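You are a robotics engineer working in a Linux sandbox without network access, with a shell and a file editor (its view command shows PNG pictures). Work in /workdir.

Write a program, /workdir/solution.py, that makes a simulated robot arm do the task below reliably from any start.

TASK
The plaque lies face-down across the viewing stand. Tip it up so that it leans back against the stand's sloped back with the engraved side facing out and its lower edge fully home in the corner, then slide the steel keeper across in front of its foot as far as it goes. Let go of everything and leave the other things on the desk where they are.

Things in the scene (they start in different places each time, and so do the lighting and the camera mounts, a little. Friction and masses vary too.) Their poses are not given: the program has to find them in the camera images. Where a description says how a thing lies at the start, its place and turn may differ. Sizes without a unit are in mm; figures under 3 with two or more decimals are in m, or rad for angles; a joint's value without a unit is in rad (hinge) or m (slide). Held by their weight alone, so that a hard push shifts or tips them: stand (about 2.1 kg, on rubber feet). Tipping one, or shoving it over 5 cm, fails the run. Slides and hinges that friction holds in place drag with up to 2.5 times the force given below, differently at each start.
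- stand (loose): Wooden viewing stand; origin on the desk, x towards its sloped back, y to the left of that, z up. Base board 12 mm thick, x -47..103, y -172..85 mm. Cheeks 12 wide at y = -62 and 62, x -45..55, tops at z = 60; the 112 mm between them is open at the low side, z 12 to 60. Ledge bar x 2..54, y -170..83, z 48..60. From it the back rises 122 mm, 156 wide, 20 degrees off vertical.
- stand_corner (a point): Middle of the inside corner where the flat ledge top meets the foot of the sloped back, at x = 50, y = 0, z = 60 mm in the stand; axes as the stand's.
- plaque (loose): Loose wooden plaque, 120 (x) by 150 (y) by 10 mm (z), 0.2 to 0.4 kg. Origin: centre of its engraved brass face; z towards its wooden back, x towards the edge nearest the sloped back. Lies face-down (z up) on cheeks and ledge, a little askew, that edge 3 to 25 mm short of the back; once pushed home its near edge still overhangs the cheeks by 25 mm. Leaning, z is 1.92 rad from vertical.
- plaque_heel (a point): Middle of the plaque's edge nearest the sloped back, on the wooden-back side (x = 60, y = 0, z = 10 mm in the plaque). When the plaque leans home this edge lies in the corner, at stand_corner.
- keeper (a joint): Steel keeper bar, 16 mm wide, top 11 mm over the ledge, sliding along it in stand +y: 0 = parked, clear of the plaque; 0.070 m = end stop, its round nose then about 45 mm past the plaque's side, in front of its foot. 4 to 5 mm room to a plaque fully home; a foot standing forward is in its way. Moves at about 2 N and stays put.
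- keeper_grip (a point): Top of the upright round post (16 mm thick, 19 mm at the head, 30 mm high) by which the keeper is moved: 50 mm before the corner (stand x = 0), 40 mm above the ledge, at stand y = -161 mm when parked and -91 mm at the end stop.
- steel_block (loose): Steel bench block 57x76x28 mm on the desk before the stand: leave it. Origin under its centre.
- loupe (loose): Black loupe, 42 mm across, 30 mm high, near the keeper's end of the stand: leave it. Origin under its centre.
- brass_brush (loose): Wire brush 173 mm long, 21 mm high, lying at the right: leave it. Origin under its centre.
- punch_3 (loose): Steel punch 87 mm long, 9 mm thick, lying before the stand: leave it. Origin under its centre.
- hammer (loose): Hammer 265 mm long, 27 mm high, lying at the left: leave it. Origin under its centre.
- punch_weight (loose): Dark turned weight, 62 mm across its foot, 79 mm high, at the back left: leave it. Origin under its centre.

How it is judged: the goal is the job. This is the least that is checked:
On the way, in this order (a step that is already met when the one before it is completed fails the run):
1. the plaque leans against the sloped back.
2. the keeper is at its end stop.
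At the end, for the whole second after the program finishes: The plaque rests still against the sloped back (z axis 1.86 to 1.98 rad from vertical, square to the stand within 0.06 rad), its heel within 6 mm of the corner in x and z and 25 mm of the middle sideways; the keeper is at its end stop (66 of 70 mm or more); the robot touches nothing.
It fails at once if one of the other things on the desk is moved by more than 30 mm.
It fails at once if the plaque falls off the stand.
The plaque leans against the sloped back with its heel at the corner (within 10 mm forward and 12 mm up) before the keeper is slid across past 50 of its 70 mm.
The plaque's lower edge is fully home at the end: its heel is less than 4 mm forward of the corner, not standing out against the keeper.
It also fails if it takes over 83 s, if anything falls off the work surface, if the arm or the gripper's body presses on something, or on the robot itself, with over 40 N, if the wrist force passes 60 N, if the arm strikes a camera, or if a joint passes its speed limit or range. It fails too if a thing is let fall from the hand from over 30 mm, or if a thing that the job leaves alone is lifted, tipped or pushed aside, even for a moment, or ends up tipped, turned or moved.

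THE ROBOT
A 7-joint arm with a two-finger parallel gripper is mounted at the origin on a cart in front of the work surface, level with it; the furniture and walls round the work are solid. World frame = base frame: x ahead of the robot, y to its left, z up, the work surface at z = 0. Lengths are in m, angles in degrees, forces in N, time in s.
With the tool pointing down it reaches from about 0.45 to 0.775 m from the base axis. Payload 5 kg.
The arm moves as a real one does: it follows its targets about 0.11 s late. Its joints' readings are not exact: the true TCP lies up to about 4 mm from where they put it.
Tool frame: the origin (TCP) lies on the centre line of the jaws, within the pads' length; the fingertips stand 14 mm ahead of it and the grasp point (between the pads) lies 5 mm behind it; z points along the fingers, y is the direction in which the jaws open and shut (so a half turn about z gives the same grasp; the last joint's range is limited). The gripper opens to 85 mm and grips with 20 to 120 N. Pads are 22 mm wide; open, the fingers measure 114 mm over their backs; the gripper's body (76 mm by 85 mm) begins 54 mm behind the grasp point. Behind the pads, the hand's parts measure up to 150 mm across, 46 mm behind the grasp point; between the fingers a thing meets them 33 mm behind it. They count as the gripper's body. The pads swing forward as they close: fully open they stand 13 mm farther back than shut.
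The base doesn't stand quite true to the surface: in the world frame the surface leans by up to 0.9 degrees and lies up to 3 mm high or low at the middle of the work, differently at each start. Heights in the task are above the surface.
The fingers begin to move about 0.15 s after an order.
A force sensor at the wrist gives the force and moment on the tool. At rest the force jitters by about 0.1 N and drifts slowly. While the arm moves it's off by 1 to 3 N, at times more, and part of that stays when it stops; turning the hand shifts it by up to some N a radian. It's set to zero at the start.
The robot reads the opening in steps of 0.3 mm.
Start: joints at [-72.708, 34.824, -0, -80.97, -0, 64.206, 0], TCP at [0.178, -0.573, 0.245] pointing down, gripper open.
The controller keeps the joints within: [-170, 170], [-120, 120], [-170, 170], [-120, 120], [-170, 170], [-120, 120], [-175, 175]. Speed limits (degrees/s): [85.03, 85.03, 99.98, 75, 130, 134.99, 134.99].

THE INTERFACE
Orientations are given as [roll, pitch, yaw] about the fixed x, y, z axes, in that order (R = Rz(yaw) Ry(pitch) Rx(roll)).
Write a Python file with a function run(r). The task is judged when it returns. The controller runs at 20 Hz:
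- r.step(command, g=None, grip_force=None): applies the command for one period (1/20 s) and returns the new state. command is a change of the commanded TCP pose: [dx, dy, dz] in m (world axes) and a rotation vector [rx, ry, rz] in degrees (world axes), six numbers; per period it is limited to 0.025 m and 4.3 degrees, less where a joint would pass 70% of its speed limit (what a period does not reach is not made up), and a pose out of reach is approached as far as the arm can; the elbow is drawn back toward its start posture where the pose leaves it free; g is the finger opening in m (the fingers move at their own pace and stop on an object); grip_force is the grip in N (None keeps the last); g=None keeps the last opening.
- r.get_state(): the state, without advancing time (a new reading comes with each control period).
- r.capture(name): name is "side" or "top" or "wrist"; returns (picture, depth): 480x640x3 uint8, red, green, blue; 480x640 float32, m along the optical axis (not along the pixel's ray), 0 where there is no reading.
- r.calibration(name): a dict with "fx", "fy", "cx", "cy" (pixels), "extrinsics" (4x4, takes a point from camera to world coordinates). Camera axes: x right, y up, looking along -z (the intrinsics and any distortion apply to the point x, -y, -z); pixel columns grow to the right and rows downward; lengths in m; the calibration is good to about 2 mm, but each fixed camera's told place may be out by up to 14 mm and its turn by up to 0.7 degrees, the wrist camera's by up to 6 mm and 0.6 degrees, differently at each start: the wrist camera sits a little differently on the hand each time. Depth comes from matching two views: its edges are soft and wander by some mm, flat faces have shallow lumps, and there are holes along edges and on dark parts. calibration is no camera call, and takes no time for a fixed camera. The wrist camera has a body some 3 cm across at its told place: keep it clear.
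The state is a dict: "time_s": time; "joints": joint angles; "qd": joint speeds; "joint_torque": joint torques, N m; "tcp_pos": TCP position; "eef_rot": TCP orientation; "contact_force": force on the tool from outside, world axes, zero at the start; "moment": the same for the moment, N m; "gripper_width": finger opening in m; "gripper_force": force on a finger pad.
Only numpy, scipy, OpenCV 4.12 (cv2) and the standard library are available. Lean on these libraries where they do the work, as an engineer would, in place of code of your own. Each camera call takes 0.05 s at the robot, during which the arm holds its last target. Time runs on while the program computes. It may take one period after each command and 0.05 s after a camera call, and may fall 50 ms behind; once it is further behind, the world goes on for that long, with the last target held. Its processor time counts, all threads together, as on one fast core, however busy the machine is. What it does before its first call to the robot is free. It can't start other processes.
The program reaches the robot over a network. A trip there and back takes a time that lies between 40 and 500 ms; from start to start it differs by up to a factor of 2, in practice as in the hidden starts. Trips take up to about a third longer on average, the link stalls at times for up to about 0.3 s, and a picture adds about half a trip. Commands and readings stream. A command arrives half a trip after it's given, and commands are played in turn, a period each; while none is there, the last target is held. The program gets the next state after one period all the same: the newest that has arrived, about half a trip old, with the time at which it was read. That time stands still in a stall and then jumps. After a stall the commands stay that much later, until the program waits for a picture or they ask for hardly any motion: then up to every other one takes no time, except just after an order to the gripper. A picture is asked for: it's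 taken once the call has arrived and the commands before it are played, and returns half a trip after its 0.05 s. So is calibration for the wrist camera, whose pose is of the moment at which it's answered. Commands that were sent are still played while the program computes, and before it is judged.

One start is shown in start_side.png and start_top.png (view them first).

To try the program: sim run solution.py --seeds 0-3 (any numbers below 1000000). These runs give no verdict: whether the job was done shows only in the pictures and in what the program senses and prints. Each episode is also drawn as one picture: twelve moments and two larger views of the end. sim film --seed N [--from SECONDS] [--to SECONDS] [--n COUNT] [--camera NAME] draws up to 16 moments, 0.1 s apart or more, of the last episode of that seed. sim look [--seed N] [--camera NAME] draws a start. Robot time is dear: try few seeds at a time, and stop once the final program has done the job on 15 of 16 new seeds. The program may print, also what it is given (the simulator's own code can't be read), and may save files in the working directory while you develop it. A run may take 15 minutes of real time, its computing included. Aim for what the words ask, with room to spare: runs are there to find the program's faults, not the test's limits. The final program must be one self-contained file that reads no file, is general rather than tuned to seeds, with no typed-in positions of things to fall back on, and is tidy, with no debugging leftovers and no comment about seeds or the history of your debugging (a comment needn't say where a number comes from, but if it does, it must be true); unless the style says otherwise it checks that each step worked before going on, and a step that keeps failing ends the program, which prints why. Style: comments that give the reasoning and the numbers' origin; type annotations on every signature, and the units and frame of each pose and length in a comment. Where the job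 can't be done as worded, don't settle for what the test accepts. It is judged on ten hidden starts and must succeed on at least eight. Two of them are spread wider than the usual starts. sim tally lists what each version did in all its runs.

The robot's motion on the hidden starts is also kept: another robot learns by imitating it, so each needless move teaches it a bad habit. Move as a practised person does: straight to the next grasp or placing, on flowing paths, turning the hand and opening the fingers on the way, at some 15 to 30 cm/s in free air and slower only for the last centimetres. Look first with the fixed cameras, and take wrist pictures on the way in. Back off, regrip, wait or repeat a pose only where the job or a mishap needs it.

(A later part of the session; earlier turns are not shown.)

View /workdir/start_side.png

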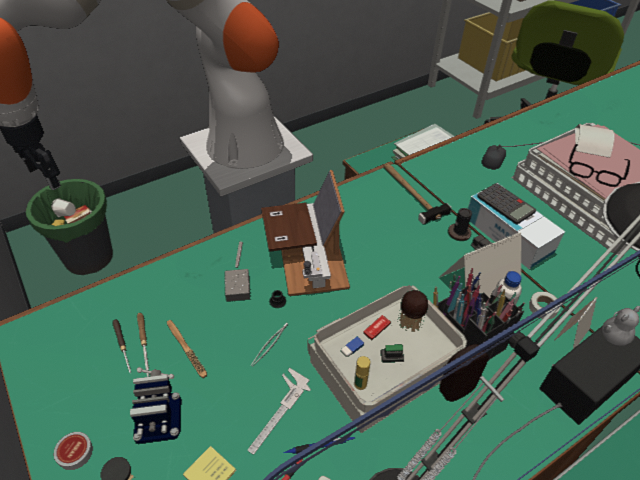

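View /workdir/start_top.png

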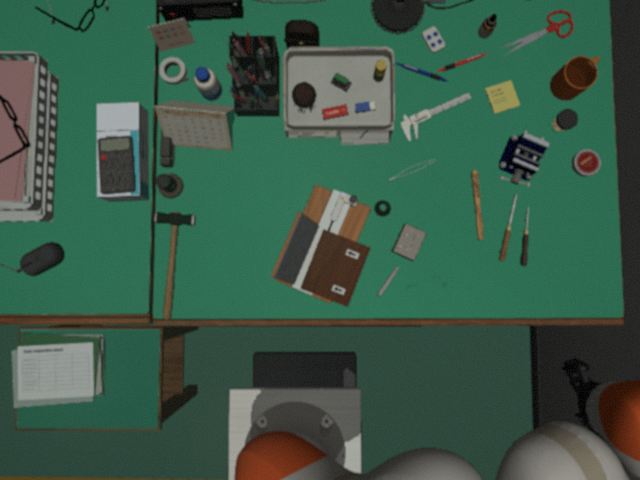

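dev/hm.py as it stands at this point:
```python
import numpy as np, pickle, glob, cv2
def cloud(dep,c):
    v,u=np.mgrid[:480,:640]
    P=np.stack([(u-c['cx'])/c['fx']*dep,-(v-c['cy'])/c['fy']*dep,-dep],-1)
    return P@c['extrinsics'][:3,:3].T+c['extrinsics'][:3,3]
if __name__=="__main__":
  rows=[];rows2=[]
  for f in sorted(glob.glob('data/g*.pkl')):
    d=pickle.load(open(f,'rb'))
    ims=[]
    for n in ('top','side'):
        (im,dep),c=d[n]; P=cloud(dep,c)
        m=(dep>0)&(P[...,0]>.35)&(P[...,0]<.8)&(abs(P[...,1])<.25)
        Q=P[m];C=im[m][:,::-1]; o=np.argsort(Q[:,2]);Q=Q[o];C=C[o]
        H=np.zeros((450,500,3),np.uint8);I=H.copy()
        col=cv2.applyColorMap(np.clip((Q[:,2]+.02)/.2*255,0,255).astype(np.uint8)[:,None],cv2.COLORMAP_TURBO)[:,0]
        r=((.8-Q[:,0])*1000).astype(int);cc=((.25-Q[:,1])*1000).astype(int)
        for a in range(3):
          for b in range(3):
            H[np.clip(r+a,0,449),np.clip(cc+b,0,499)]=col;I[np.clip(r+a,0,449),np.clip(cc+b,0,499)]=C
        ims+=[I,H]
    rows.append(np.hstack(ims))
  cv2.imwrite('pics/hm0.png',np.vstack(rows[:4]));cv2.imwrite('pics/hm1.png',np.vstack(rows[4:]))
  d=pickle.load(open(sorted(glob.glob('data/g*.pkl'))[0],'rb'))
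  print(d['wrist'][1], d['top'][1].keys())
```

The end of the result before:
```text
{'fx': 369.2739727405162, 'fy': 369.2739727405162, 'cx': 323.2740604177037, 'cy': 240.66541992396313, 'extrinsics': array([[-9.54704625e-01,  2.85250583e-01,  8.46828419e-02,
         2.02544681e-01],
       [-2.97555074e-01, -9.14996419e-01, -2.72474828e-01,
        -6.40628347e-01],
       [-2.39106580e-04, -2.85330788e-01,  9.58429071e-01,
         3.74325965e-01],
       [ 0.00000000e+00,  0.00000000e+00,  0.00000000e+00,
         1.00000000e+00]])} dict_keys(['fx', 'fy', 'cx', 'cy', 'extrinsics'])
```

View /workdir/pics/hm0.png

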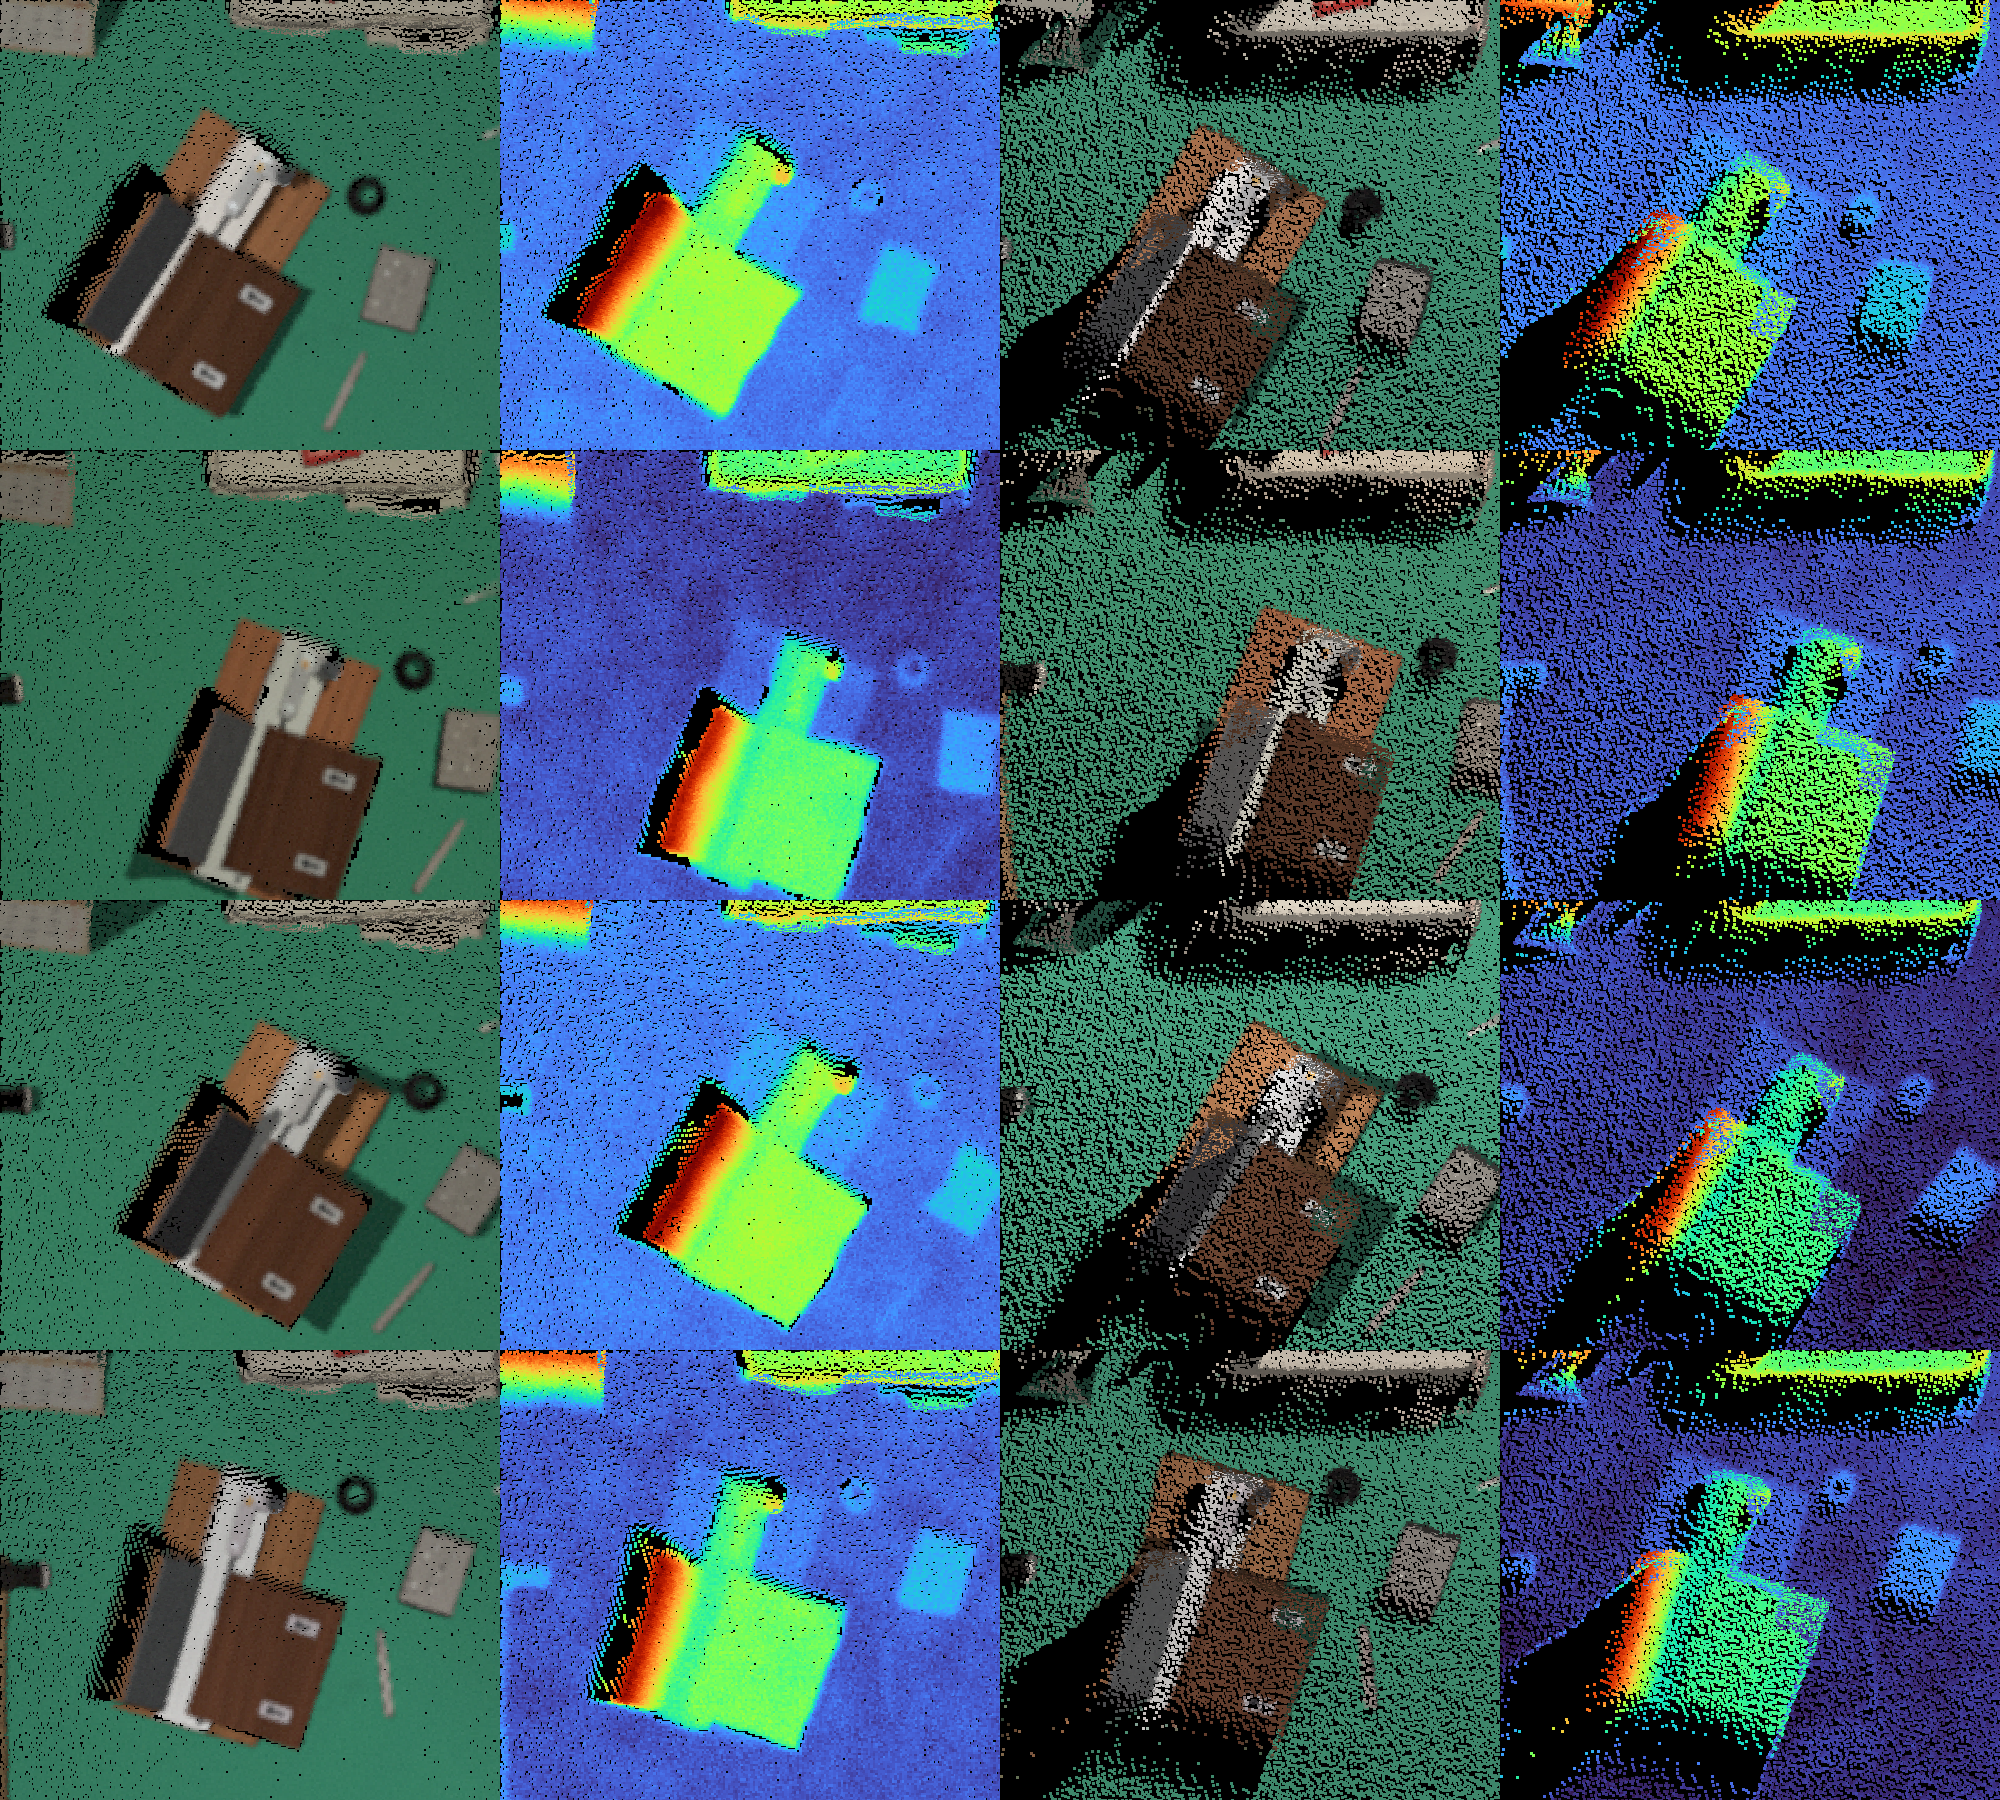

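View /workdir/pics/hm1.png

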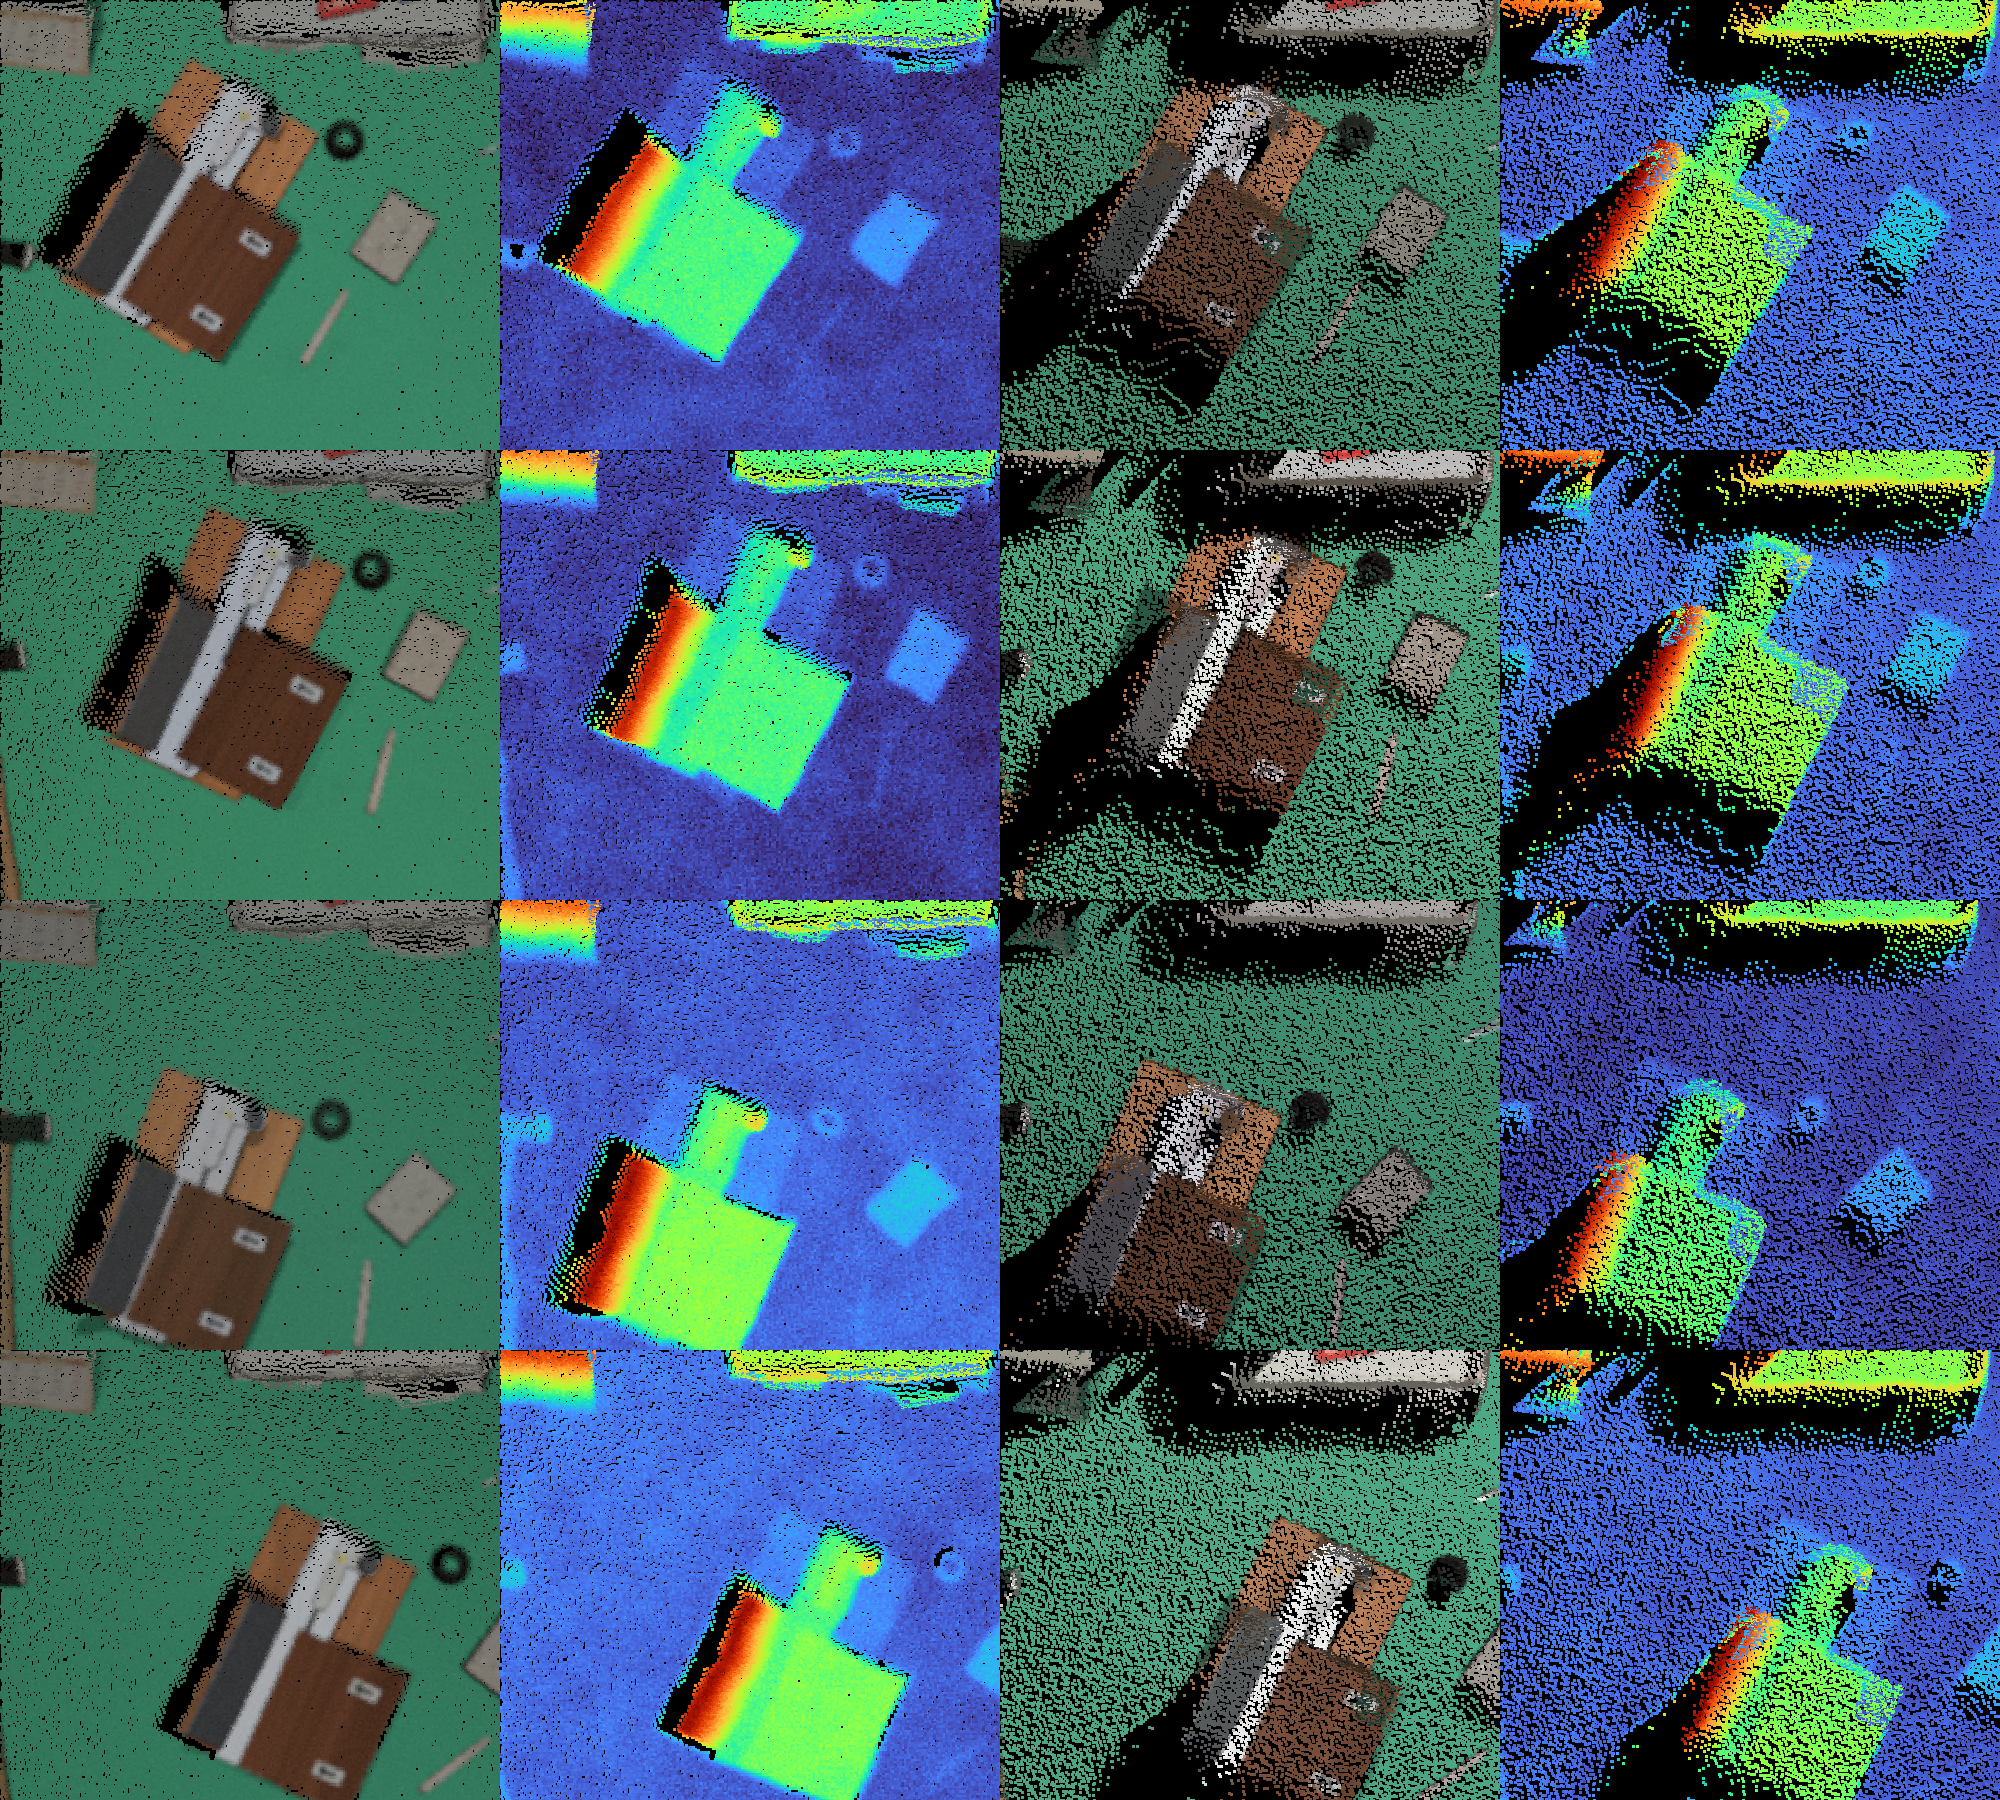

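```bash
cd /workdir; cat > dev/fing.py <<'E'
import numpy as np, pickle, glob, cv2,sys
sys.path.insert(0,'dev')
from hm import cloud
from scipy.spatial.transform import Rotation as R
np.set_printoptions(precision=4,suppress=True)
rows=[]
for f in sorted(glob.glob('data/g*.pkl')):
    d=pickle.load(open(f,'rb')); (im,dep),c=d['wrist']; s=d['state']
    T=np.eye(4);T[:3,:3]=R.from_euler('xyz',s['eef_rot'],degrees=True).as_matrix();T[:3,3]=s['tcp_pos']
    X=np.linalg.inv(T)@c['extrinsics']
    if not rows: print(X)
    P=cloud(dep,dict(c,extrinsics=X))
    col=cv2.applyColorMap(np.clip((dep-.06)/.1*255,0,255).astype(np.uint8),cv2.COLORMAP_TURBO);col[dep==0]=0
    m=(dep>0)&(dep<.2);Q=P[m]*1000
    A=np.zeros((200,640,3),np.uint8)
    for q in Q[::1]:
        a=int(-q[2]*2+30);b=int(q[1]*2+160)
        if 0<=a<200 and 0<=b<320:A[a,b]=255
        b=int(q[0]*2+480)
        if 0<=a<200 and 320<=b<640:A[a,b]=255
    A[30,:,2]=255;A[:,160,2]=255;A[:,480,2]=255
    rows.append(np.hstack([(255*(im[280:,:,::-1]/255)**.6).astype(np.uint8),col[280:],A]))
cv2.imwrite('pics/f.png',np.vstack(rows))
E
python3 dev/fing.py
```

View /workdir/pics/f.png

```text
[[ 0.0004  0.9584  0.2854  0.0719]
 [ 1.     -0.0004  0.0001 -0.003 ]
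 [ 0.0002  0.2854 -0.9584 -0.129 ]
 [ 0.      0.      0.      1.    ]]
```

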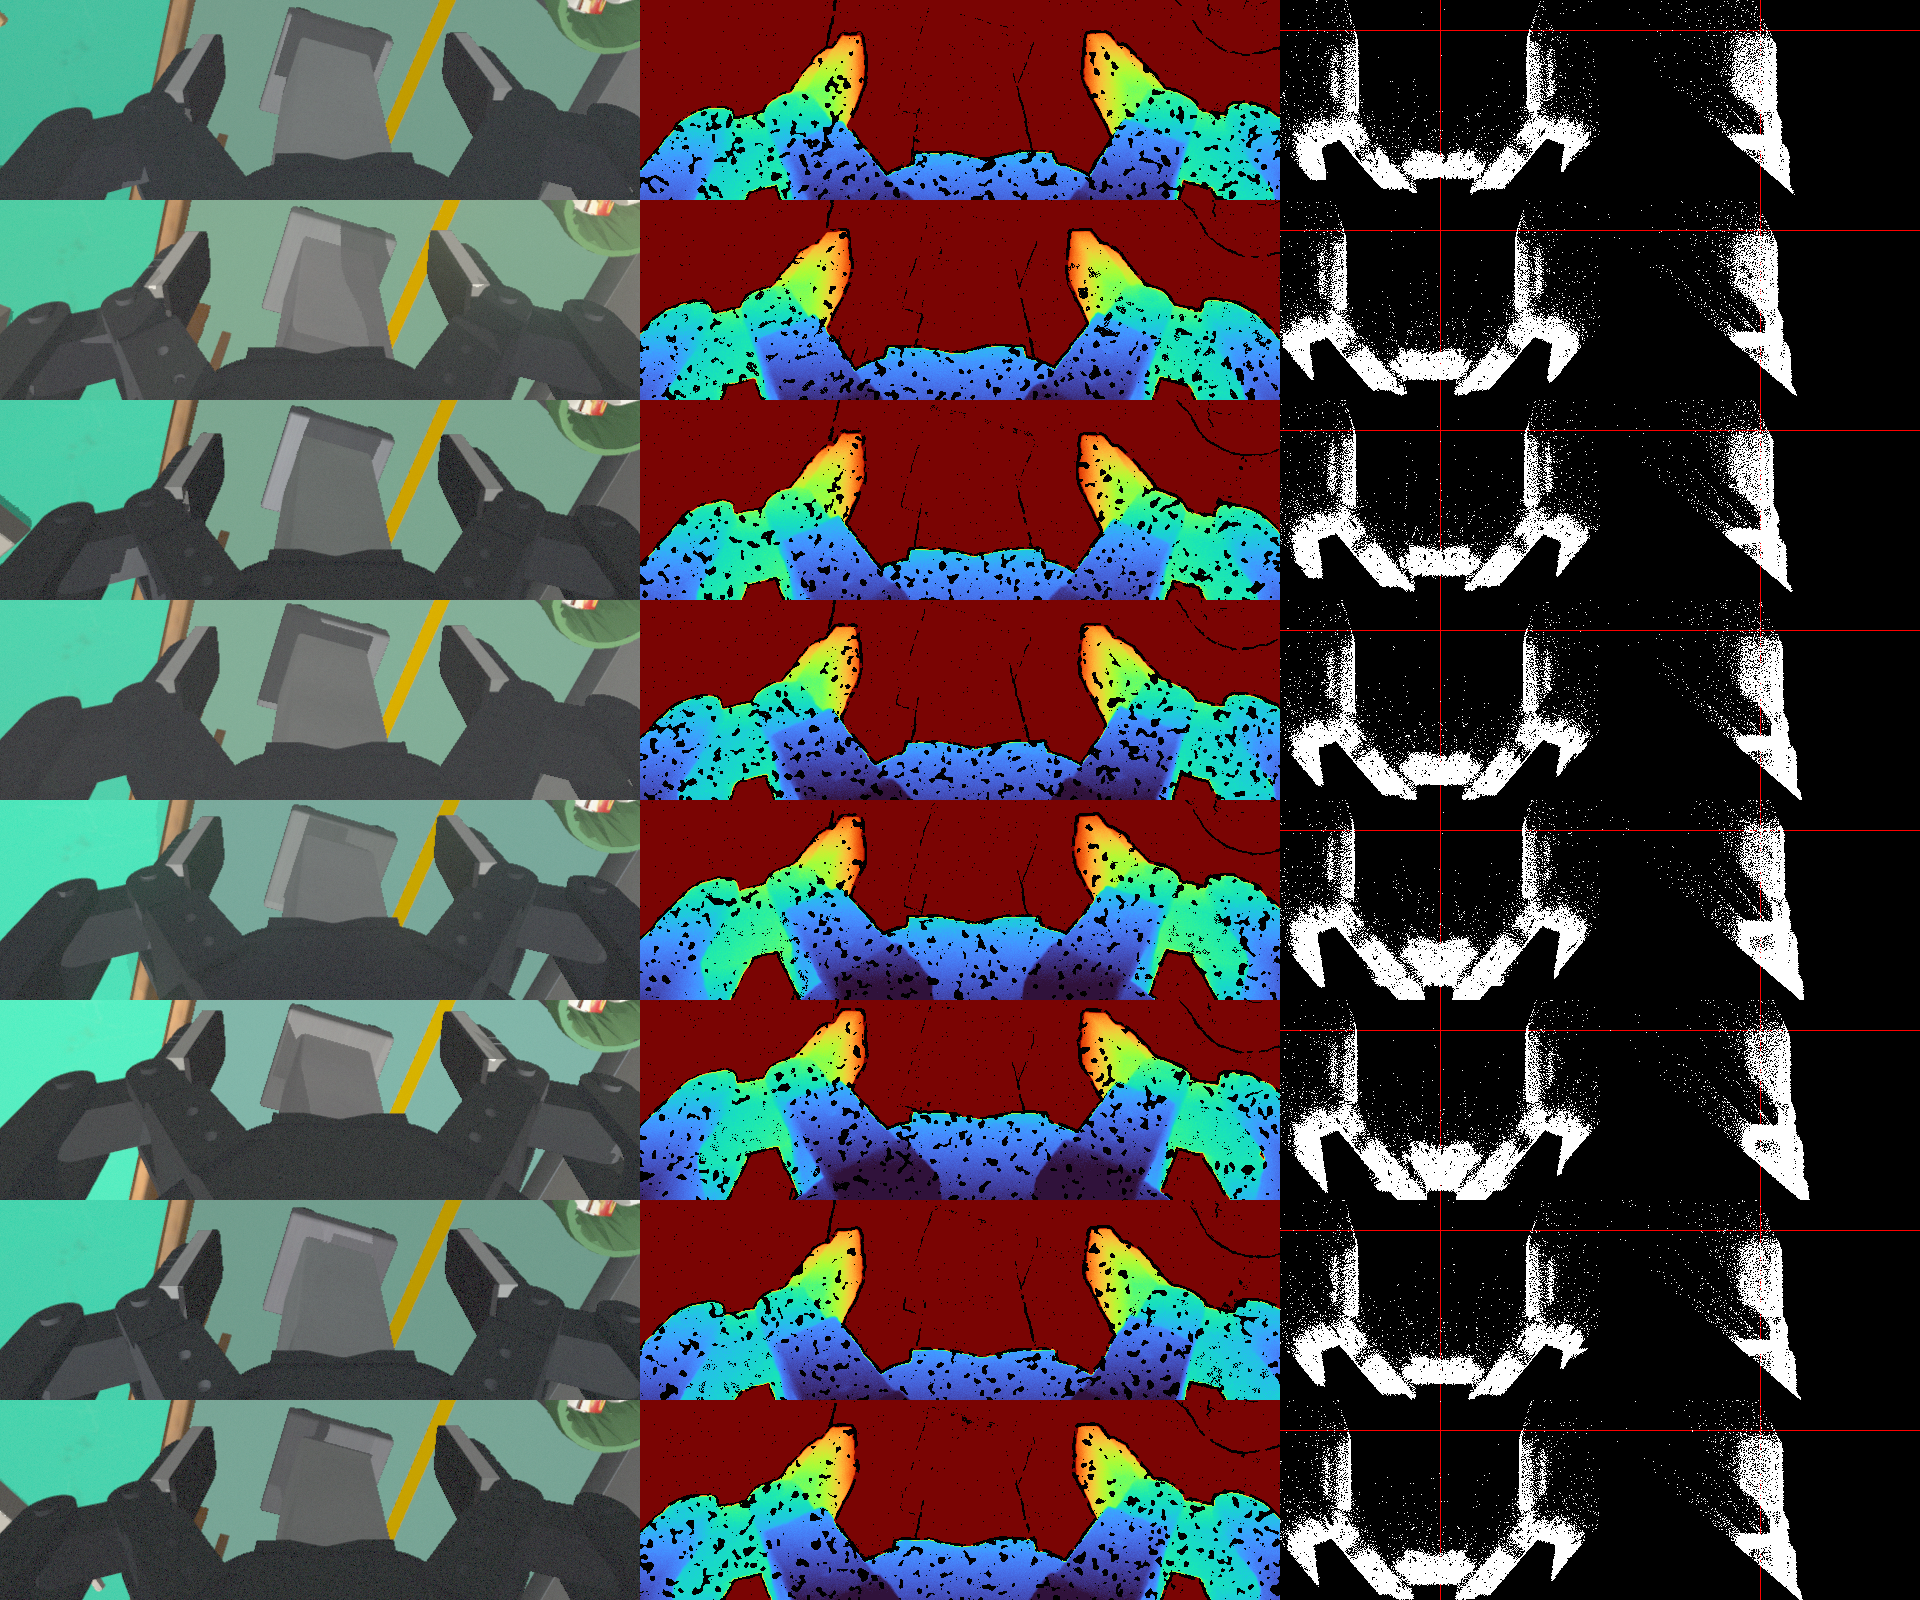

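```bash
cd /workdir; cat > dev/base.py <<'E'
import numpy as np, cv2, time
from scipy.spatial.transform import Rotation, RotationSpline
from scipy.interpolate import CubicSpline
from scipy.optimize import least_squares
def cloud(dep,c,stride=1):
    v,u=np.mgrid[:480:stride,:640:stride]; dep=dep[::stride,::stride]
    P=np.stack([(u-c['cx'])/c['fx']*dep,-(v-c['cy'])/c['fy']*dep,-dep],-1)[dep>0]
    return P@c['extrinsics'][:3,:3].T+c['extrinsics'][:3,3]
def model_h(x,y):
    h=np.zeros_like(x); box=lambda a,b,c,d:(x>a)&(x<b)&(y>c)&(y<d)
    h[box(-.047,.103,-.172,.085)]=.012
    h[box(.002,.054,-.170,.083)]=.06
    h[box(-.084,.036,-.075,.075)]=.07
    m=box(.05,.092,-.078,.078); h[m]=.06+(x[m]-.05)/np.tan(np.radians(20))
    w=box(-.11,.092,-.19,.10)
    return h,w
def coarse(dep,c):
    P=cloud(dep,c); P=P[(P[:,0]>.25)&(P[:,0]<.9)&(abs(P[:,1])<.45)&(P[:,2]>-.05)&(P[:,2]<.25)]
    D=P[::10]; A=np.c_[D[:,:2],np.ones(len(D))]; co=np.array([0,0,np.median(D[:,2])])
    for tol in (.015,.008,.005):
        m=abs(A@co-D[:,2])<tol; co=np.linalg.lstsq(A[m],D[m,2],rcond=None)[0]
    h=P[:,2]-P[:,:2]@co[:2]-co[2]
    cell=.006; o=np.array([.1,-.6]); ij=((P[:,:2]-o)/cell).astype(int)
    H=np.zeros((160,200),np.float32); np.maximum.at(H,(ij[:,0],ij[:,1]),h)
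    n=38; gx,gy=np.mgrid[-n:n+1,-n:n+1]*cell; best=[]
    for yaw in np.radians(np.arange(0,360,5)):
        cs,sn=np.cos(yaw),np.sin(yaw); t,w=model_h(cs*gx+sn*gy,-sn*gx+cs*gy)
        S=cv2.matchTemplate(H,t.astype(np.float32),cv2.TM_SQDIFF,mask=w.astype(np.float32))/w.sum()
        v,_,l,_=cv2.minMaxLoc(S); best.append((v**.5,yaw,o+(np.array(l[::-1])+n+.5)*cell))
    best.sort(key=lambda b:b[0])
    return best[0],co,[b[0] for b in best if abs(np.angle(np.exp(1j*(b[1]-best[0][1]))))>.6][0]
if __name__=="__main__":
    import glob,pickle
    for f in sorted(glob.glob('data/g*.pkl')):
        d=pickle.load(open(f,'rb')); (im,dep),c=d['top']; t=time.process_time()
        b,co,sec=coarse(dep,c); print(round(b[0],4),round(sec,4),np.degrees(b[1]),b[2],co.round(4),time.process_time()-t)
        for phi,p in((55,(-.075,0,.04)),(55,(-.05,0,.12)),(40,(0,0,.16)),(25,(.05,0,.165)),(25,(.025,0,.085)),(20,(0,-.09,.1))):
            Rz=Rotation.from_euler('z',b[1]); w=np.r_[b[2],0]+Rz.apply(np.array(p)+.2854*np.array([-np.sin(np.radians(phi)),0,np.cos(np.radians(phi))]))
            print('  %.3f'%np.linalg.norm(w-[0,0,.36]),end='')
        print()
E
python3 dev/base.py
```

```text
0.0152 0.0315 55.0 [0.493 0.057] [-0.0017  0.0092  0.0108] 0.494400724
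  0.403  0.382  0.399  0.457  0.439  0.516
0.0136 0.0327 70.0 [ 0.439 -0.033] [-0.0129  0.0079  0.0029] 0.5059662310000002
  0.490  0.461  0.429  0.431  0.425  0.514
0.0146 0.0326 59.99999999999999 [ 0.481 -0.015] [0.0079 0.0149 0.0058] 0.5046188100000002
  0.459  0.435  0.427  0.457  0.444  0.530
0.0151 0.0335 75.0 [0.499 0.009] [ 0.0135 -0.004  -0.0058] 0.48146241099999987
  0.533  0.507  0.482  0.489  0.482  0.571
0.0141 0.0316 59.99999999999999 [0.547 0.057] [-0.0129 -0.0004  0.0001] 0.49885437200000027
  0.472  0.453  0.467  0.516  0.500  0.581
0.0156 0.0332 65.0 [0.541 0.009] [-0.0016  0.0125 -0.0062] 0.4941118790000001
  0.516  0.495  0.490  0.518  0.507  0.593
0.0168 0.0338 65.0 [0.433 0.057] [-0.0076 -0.0034  0.0076] 0.5054837569999999
  0.407  0.379  0.372  0.408  0.394  0.478
0.0143 0.0334 65.0 [ 0.445 -0.057] [ 0.0168  0.013  -0.0046] 0.5088162680000003
  0.487  0.458  0.430  0.437  0.430  0.519
```

```bash
cd /workdir; cat > dev/mot.py <<'E'
def hand(yaw,pitch,swing=0.):
    return Rotation.from_euler('ZYX',[np.degrees(yaw),-pitch,180+swing],degrees=True)
class Arm:
    def __init__(s,r):
        s.r=r; s.st=r.get_state(); s.p=np.array(s.st['tcp_pos']); s.R=Rotation.from_euler('xyz',s.st['eef_rot'],degrees=True); s.log=[]
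    def step(s,p,R,g=None,f=None):
        s.st=s.r.step(np.r_[p-s.p,(R*s.R.inv()).as_rotvec(degrees=True)],g,f); s.p,s.R=p,R
        s.log.append((p,R.as_quat(),s.st))
    def move(s,way,g=None):
        P=np.array([s.p]+[w[0] for w in way]); Rs=Rotation.concatenate([s.R]+[w[1] for w in way]); V=np.array([w[2] for w in way])
        u=np.r_[0,np.cumsum(np.linalg.norm(np.diff(P,axis=0),axis=1)+1e-6)]
        cs=CubicSpline(u,P,bc_type='natural'); rs=RotationSpline(u,Rs)
        q=np.linspace(0,u[-1],300); ds=np.linalg.norm(np.diff(cs(q),axis=0),axis=1)
        v=V[np.clip(np.searchsorted(u,q)-1,0,len(V)-1)]
        v=np.minimum(v,np.radians(50)/(1e-6+np.linalg.norm(rs(q,1),axis=1))); v[0]=v[-1]=0
        for i in range(1,300): v[i]=min(v[i],np.sqrt(v[i-1]**2+2*.6*ds[i-1]))
        for i in range(298,-1,-1): v[i]=min(v[i],np.sqrt(v[i+1]**2+2*.6*ds[i]))
        t=np.r_[0,np.cumsum(2*ds/(v[1:]+v[:-1]))]
        for k in np.interp(np.linspace(0,t[-1],int(t[-1]/.05)+2)[1:],t,q): s.step(cs(k),rs(k),g)
E
cat dev/base.py | sed '/^if __name__/,$d' > dev/t1.py; cat dev/mot.py >> dev/t1.py; cat >> dev/t1.py <<'E'
import pickle,os
def run(r):
    d={}
    for n in ("top","wrist"): d[n]=(r.capture(n), r.calibration(n))
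    d['state']=r.get_state()
    (e,yaw,xy),co,_=coarse(d['top'][0][1],d['top'][1]); d['coarse']=(yaw,xy,co)
    a=Arm(r); Rz=Rotation.from_euler('z',yaw); W=lambda *p:np.r_[xy,0]+Rz.apply(np.array(p)/1000)
    for sw in range(0,45,5):
        if min(np.linalg.norm(W(*p)-hand(yaw,ph,sw).apply([0,0,.2854])-[0,0,.36]) for ph,p in((52,(-75,0,40)),(52,(-50,0,120)),(40,(0,0,160)),(25,(50,0,165)),(25,(25,0,85))))>.44:break
    print(xy,np.degrees(yaw),sw, Rz.inv().apply(hand(yaw,50,20).apply([0,0,1])))
    a.move([(W(-140,-20,160),hand(yaw,48,sw),.28)],0.)
    d['s0']=a.st
    im=r.capture('wrist'); d['s1']=r.get_state(); d['look']=(im,r.calibration('wrist')); d['s2']=r.get_state()
    for i in range(10): a.step(a.p,a.R)
    d['look2']=(r.capture('wrist'),r.calibration('wrist')); d['s3']=r.get_state()
    for k in ('s0','s1','s2','s3'): print(d[k]['time_s'],(d[k]['tcp_pos']-a.p).round(4),d[k]['joints'].round(1),d[k]['contact_force'].round(1))
    d['log']=a.log
    pickle.dump(d,open('/workdir/data/l_%d_%d.pkl'%(xy[0]*1000,xy[1]*1000),'wb'))
E
sim run dev/t1.py --seeds 0-3; sim run dev/t1.py --seeds 6-6
```

```text
seed 0: ran (5.75 s, 0.18 s of it while the program computed)
  peaks (forces smoothed over 0.04 s; joint_speed as a share of its limit): {'wrist_N': 1.32, 'joint_speed': 0.39}
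  printed:
    [0.493 0.057] 55.0 15 [ 0.71984631  0.34202014 -0.60402277]
    3.5917 [-0.0032 -0.0064  0.0011] [ -71.5   47.4   43.5 -111.3   21.    50.1 -109.9] [-1.8 -1.7 -1.6]
    3.7083 [-0.0005 -0.001   0.0002] [ -70.5   47.8   43.3 -110.9   21.1   50.2 -110.9] [-1.9 -2.8 -1.7]
    3.7667 [-0.0001 -0.0002  0.0001] [ -70.3   47.8   43.3 -110.9   21.1   50.3 -111.1] [-2.2 -2.9 -1.5]
    4.4333 [ 0.0001 -0.     -0.    ] [ -69.3   47.1   41.8 -110.9   22.7   50.7 -112.4] [-2.5 -3.  -1.5]
seed 1: ran (6.05 s, 0.19 s of it while the program computed)
  peaks (forces smoothed over 0.04 s; joint_speed as a share of its limit): {'wrist_N': 1.34, 'joint_speed': 0.38}
  printed:
    [ 0.439 -0.033] 70.0 5 [ 0.71984631  0.34202014 -0.60402277]
    3.775 [-0.0042 -0.0074  0.0016] [ -75.9   49.2   39.2 -101.3   14.7   62.1 -120.5] [-0.3  2.9  0.4]
    3.925 [-0.0004 -0.0005  0.0001] [ -74.6   49.6   38.8 -100.8   14.8   62.5 -122.2] [-1.2  2.2  0.2]
    3.9917 [-0.     -0.0001 -0.    ] [ -74.4   49.6   38.8 -100.8   14.9   62.6 -122.4] [-1.5  1.8  0.8]
    4.7167 [ 0.      0.0001 -0.    ] [ -72.5   48.5   35.9 -100.8   17.3   63.1 -124.5] [-1.5  1.6  0.8]
seed 2: ran (5.68 s, 0.19 s of it while the program computed)
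  peaks (forces smoothed over 0.04 s; joint_speed as a share of its limit): {'wrist_N': 1.27, 'joint_speed': 0.38}
  printed:
    [ 0.481 -0.015] 59.99999999999999 5 [ 0.71984631  0.34202014 -0.60402277]
    3.55 [-0.0033 -0.0057  0.0012] [ -78.    47.9   42.9 -107.9   19.2   51.3 -116.1] [ 0.6  1.7 -0.1]
    3.6667 [-0.0005 -0.0008  0.0002] [ -77.3   48.3   42.9 -107.6   19.1   51.5 -117.1] [-0.4  0.5  0.3]
    3.7083 [-0.0002 -0.0003  0.0001] [ -77.2   48.3   42.8 -107.5   19.1   51.5 -117.2] [-0.7  0.7  0.3]
    4.3667 [-0.  0.  0.] [ -75.7   47.4   40.8 -107.5   21.1   52.  -119.1] [-1.   0.4  0.3]
seed 3: ran (6.12 s, 0.12 s of it while the program computed)
  peaks (forces smoothed over 0.04 s; joint_speed as a share of its limit): {'wrist_N': 1.4, 'joint_speed': 0.36}
  printed:
    [0.499 0.009] 75.0 0 [ 0.71984631  0.34202014 -0.60402277]
    3.825 [-0.0053 -0.0077  0.0015] [ -68.7   51.9   41.9  -97.8   15.5   57.1 -117.3] [ 0.6  0.5 -0.8]
    3.9833 [-0.0004 -0.0005  0.0001] [ -67.2   52.3   41.5  -97.1   15.7   57.7 -119. ] [-0.1 -0.2 -0.2]
    4.0583 [-0.0001  0.      0.    ] [ -67.1   52.3   41.4  -97.    15.7   57.7 -119.2] [-0.6 -0.5 -0.3]
    4.7917 [0.     0.0001 0.    ] [ -65.3   51.2   38.7  -97.    18.4   58.3 -121.3] [-1.  -0.4 -0.4]
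seed 0 drawn, picture: /workdir/pics/film_12_0.png
seed 1 drawn, picture: /workdir/pics/film_12_1.png
seed 2 drawn, picture: /workdir/pics/film_12_2.png
seed 3 drawn, picture: /workdir/pics/film_12_3.png
4 run
seed 6: ran (5.82 s, 0.14 s of it while the program computed)
  peaks (forces smoothed over 0.04 s; joint_speed as a share of its limit): {'wrist_N': 1.37, 'joint_speed': 0.37}
  printed:
    [0.433 0.057] 65.0 15 [ 0.71984631  0.34202014 -0.60402277]
    3.6917 [-0.0025 -0.0059  0.0011] [ -71.4   47.5   41.7 -109.5   15.7   58.3 -114.4] [-1.6 -0.2 -0.8]
    3.8083 [-0.0004 -0.0008  0.0002] [ -70.3   47.7   41.4 -109.2   15.9   58.5 -115.5] [-1.4 -1.  -0.6]
    3.85 [-0.0001 -0.0003  0.0001] [ -70.1   47.7   41.3 -109.2   16.    58.5 -115.7] [-1.7 -1.  -0.7]
    4.5083 [ 0. -0. -0.] [ -68.8   46.9   39.4 -109.2   17.6   58.9 -117.2] [-1.9 -1.4 -0.5]
seed 6 drawn, picture: /workdir/pics/film_13_6.png
1 run
```

```bash
cd /workdir; cat > dev/v.py <<'E'
import numpy as np, pickle, glob, cv2,sys
rows=[]
for f in sorted(glob.glob('data/l_*.pkl'))[:3]:
    d=pickle.load(open(f,'rb')); (im,dep),c=d['look2']
    col=cv2.applyColorMap(np.clip((dep-.1)/.35*255,0,255).astype(np.uint8),cv2.COLORMAP_TURBO);col[dep==0]=0
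    rows.append(np.hstack([im[...,::-1],col]))
cv2.imwrite('pics/f.png',np.vstack(rows))
E
python3 dev/v.py
```

View /workdir/pics/f.png

View /workdir/pics/film_13_6.png

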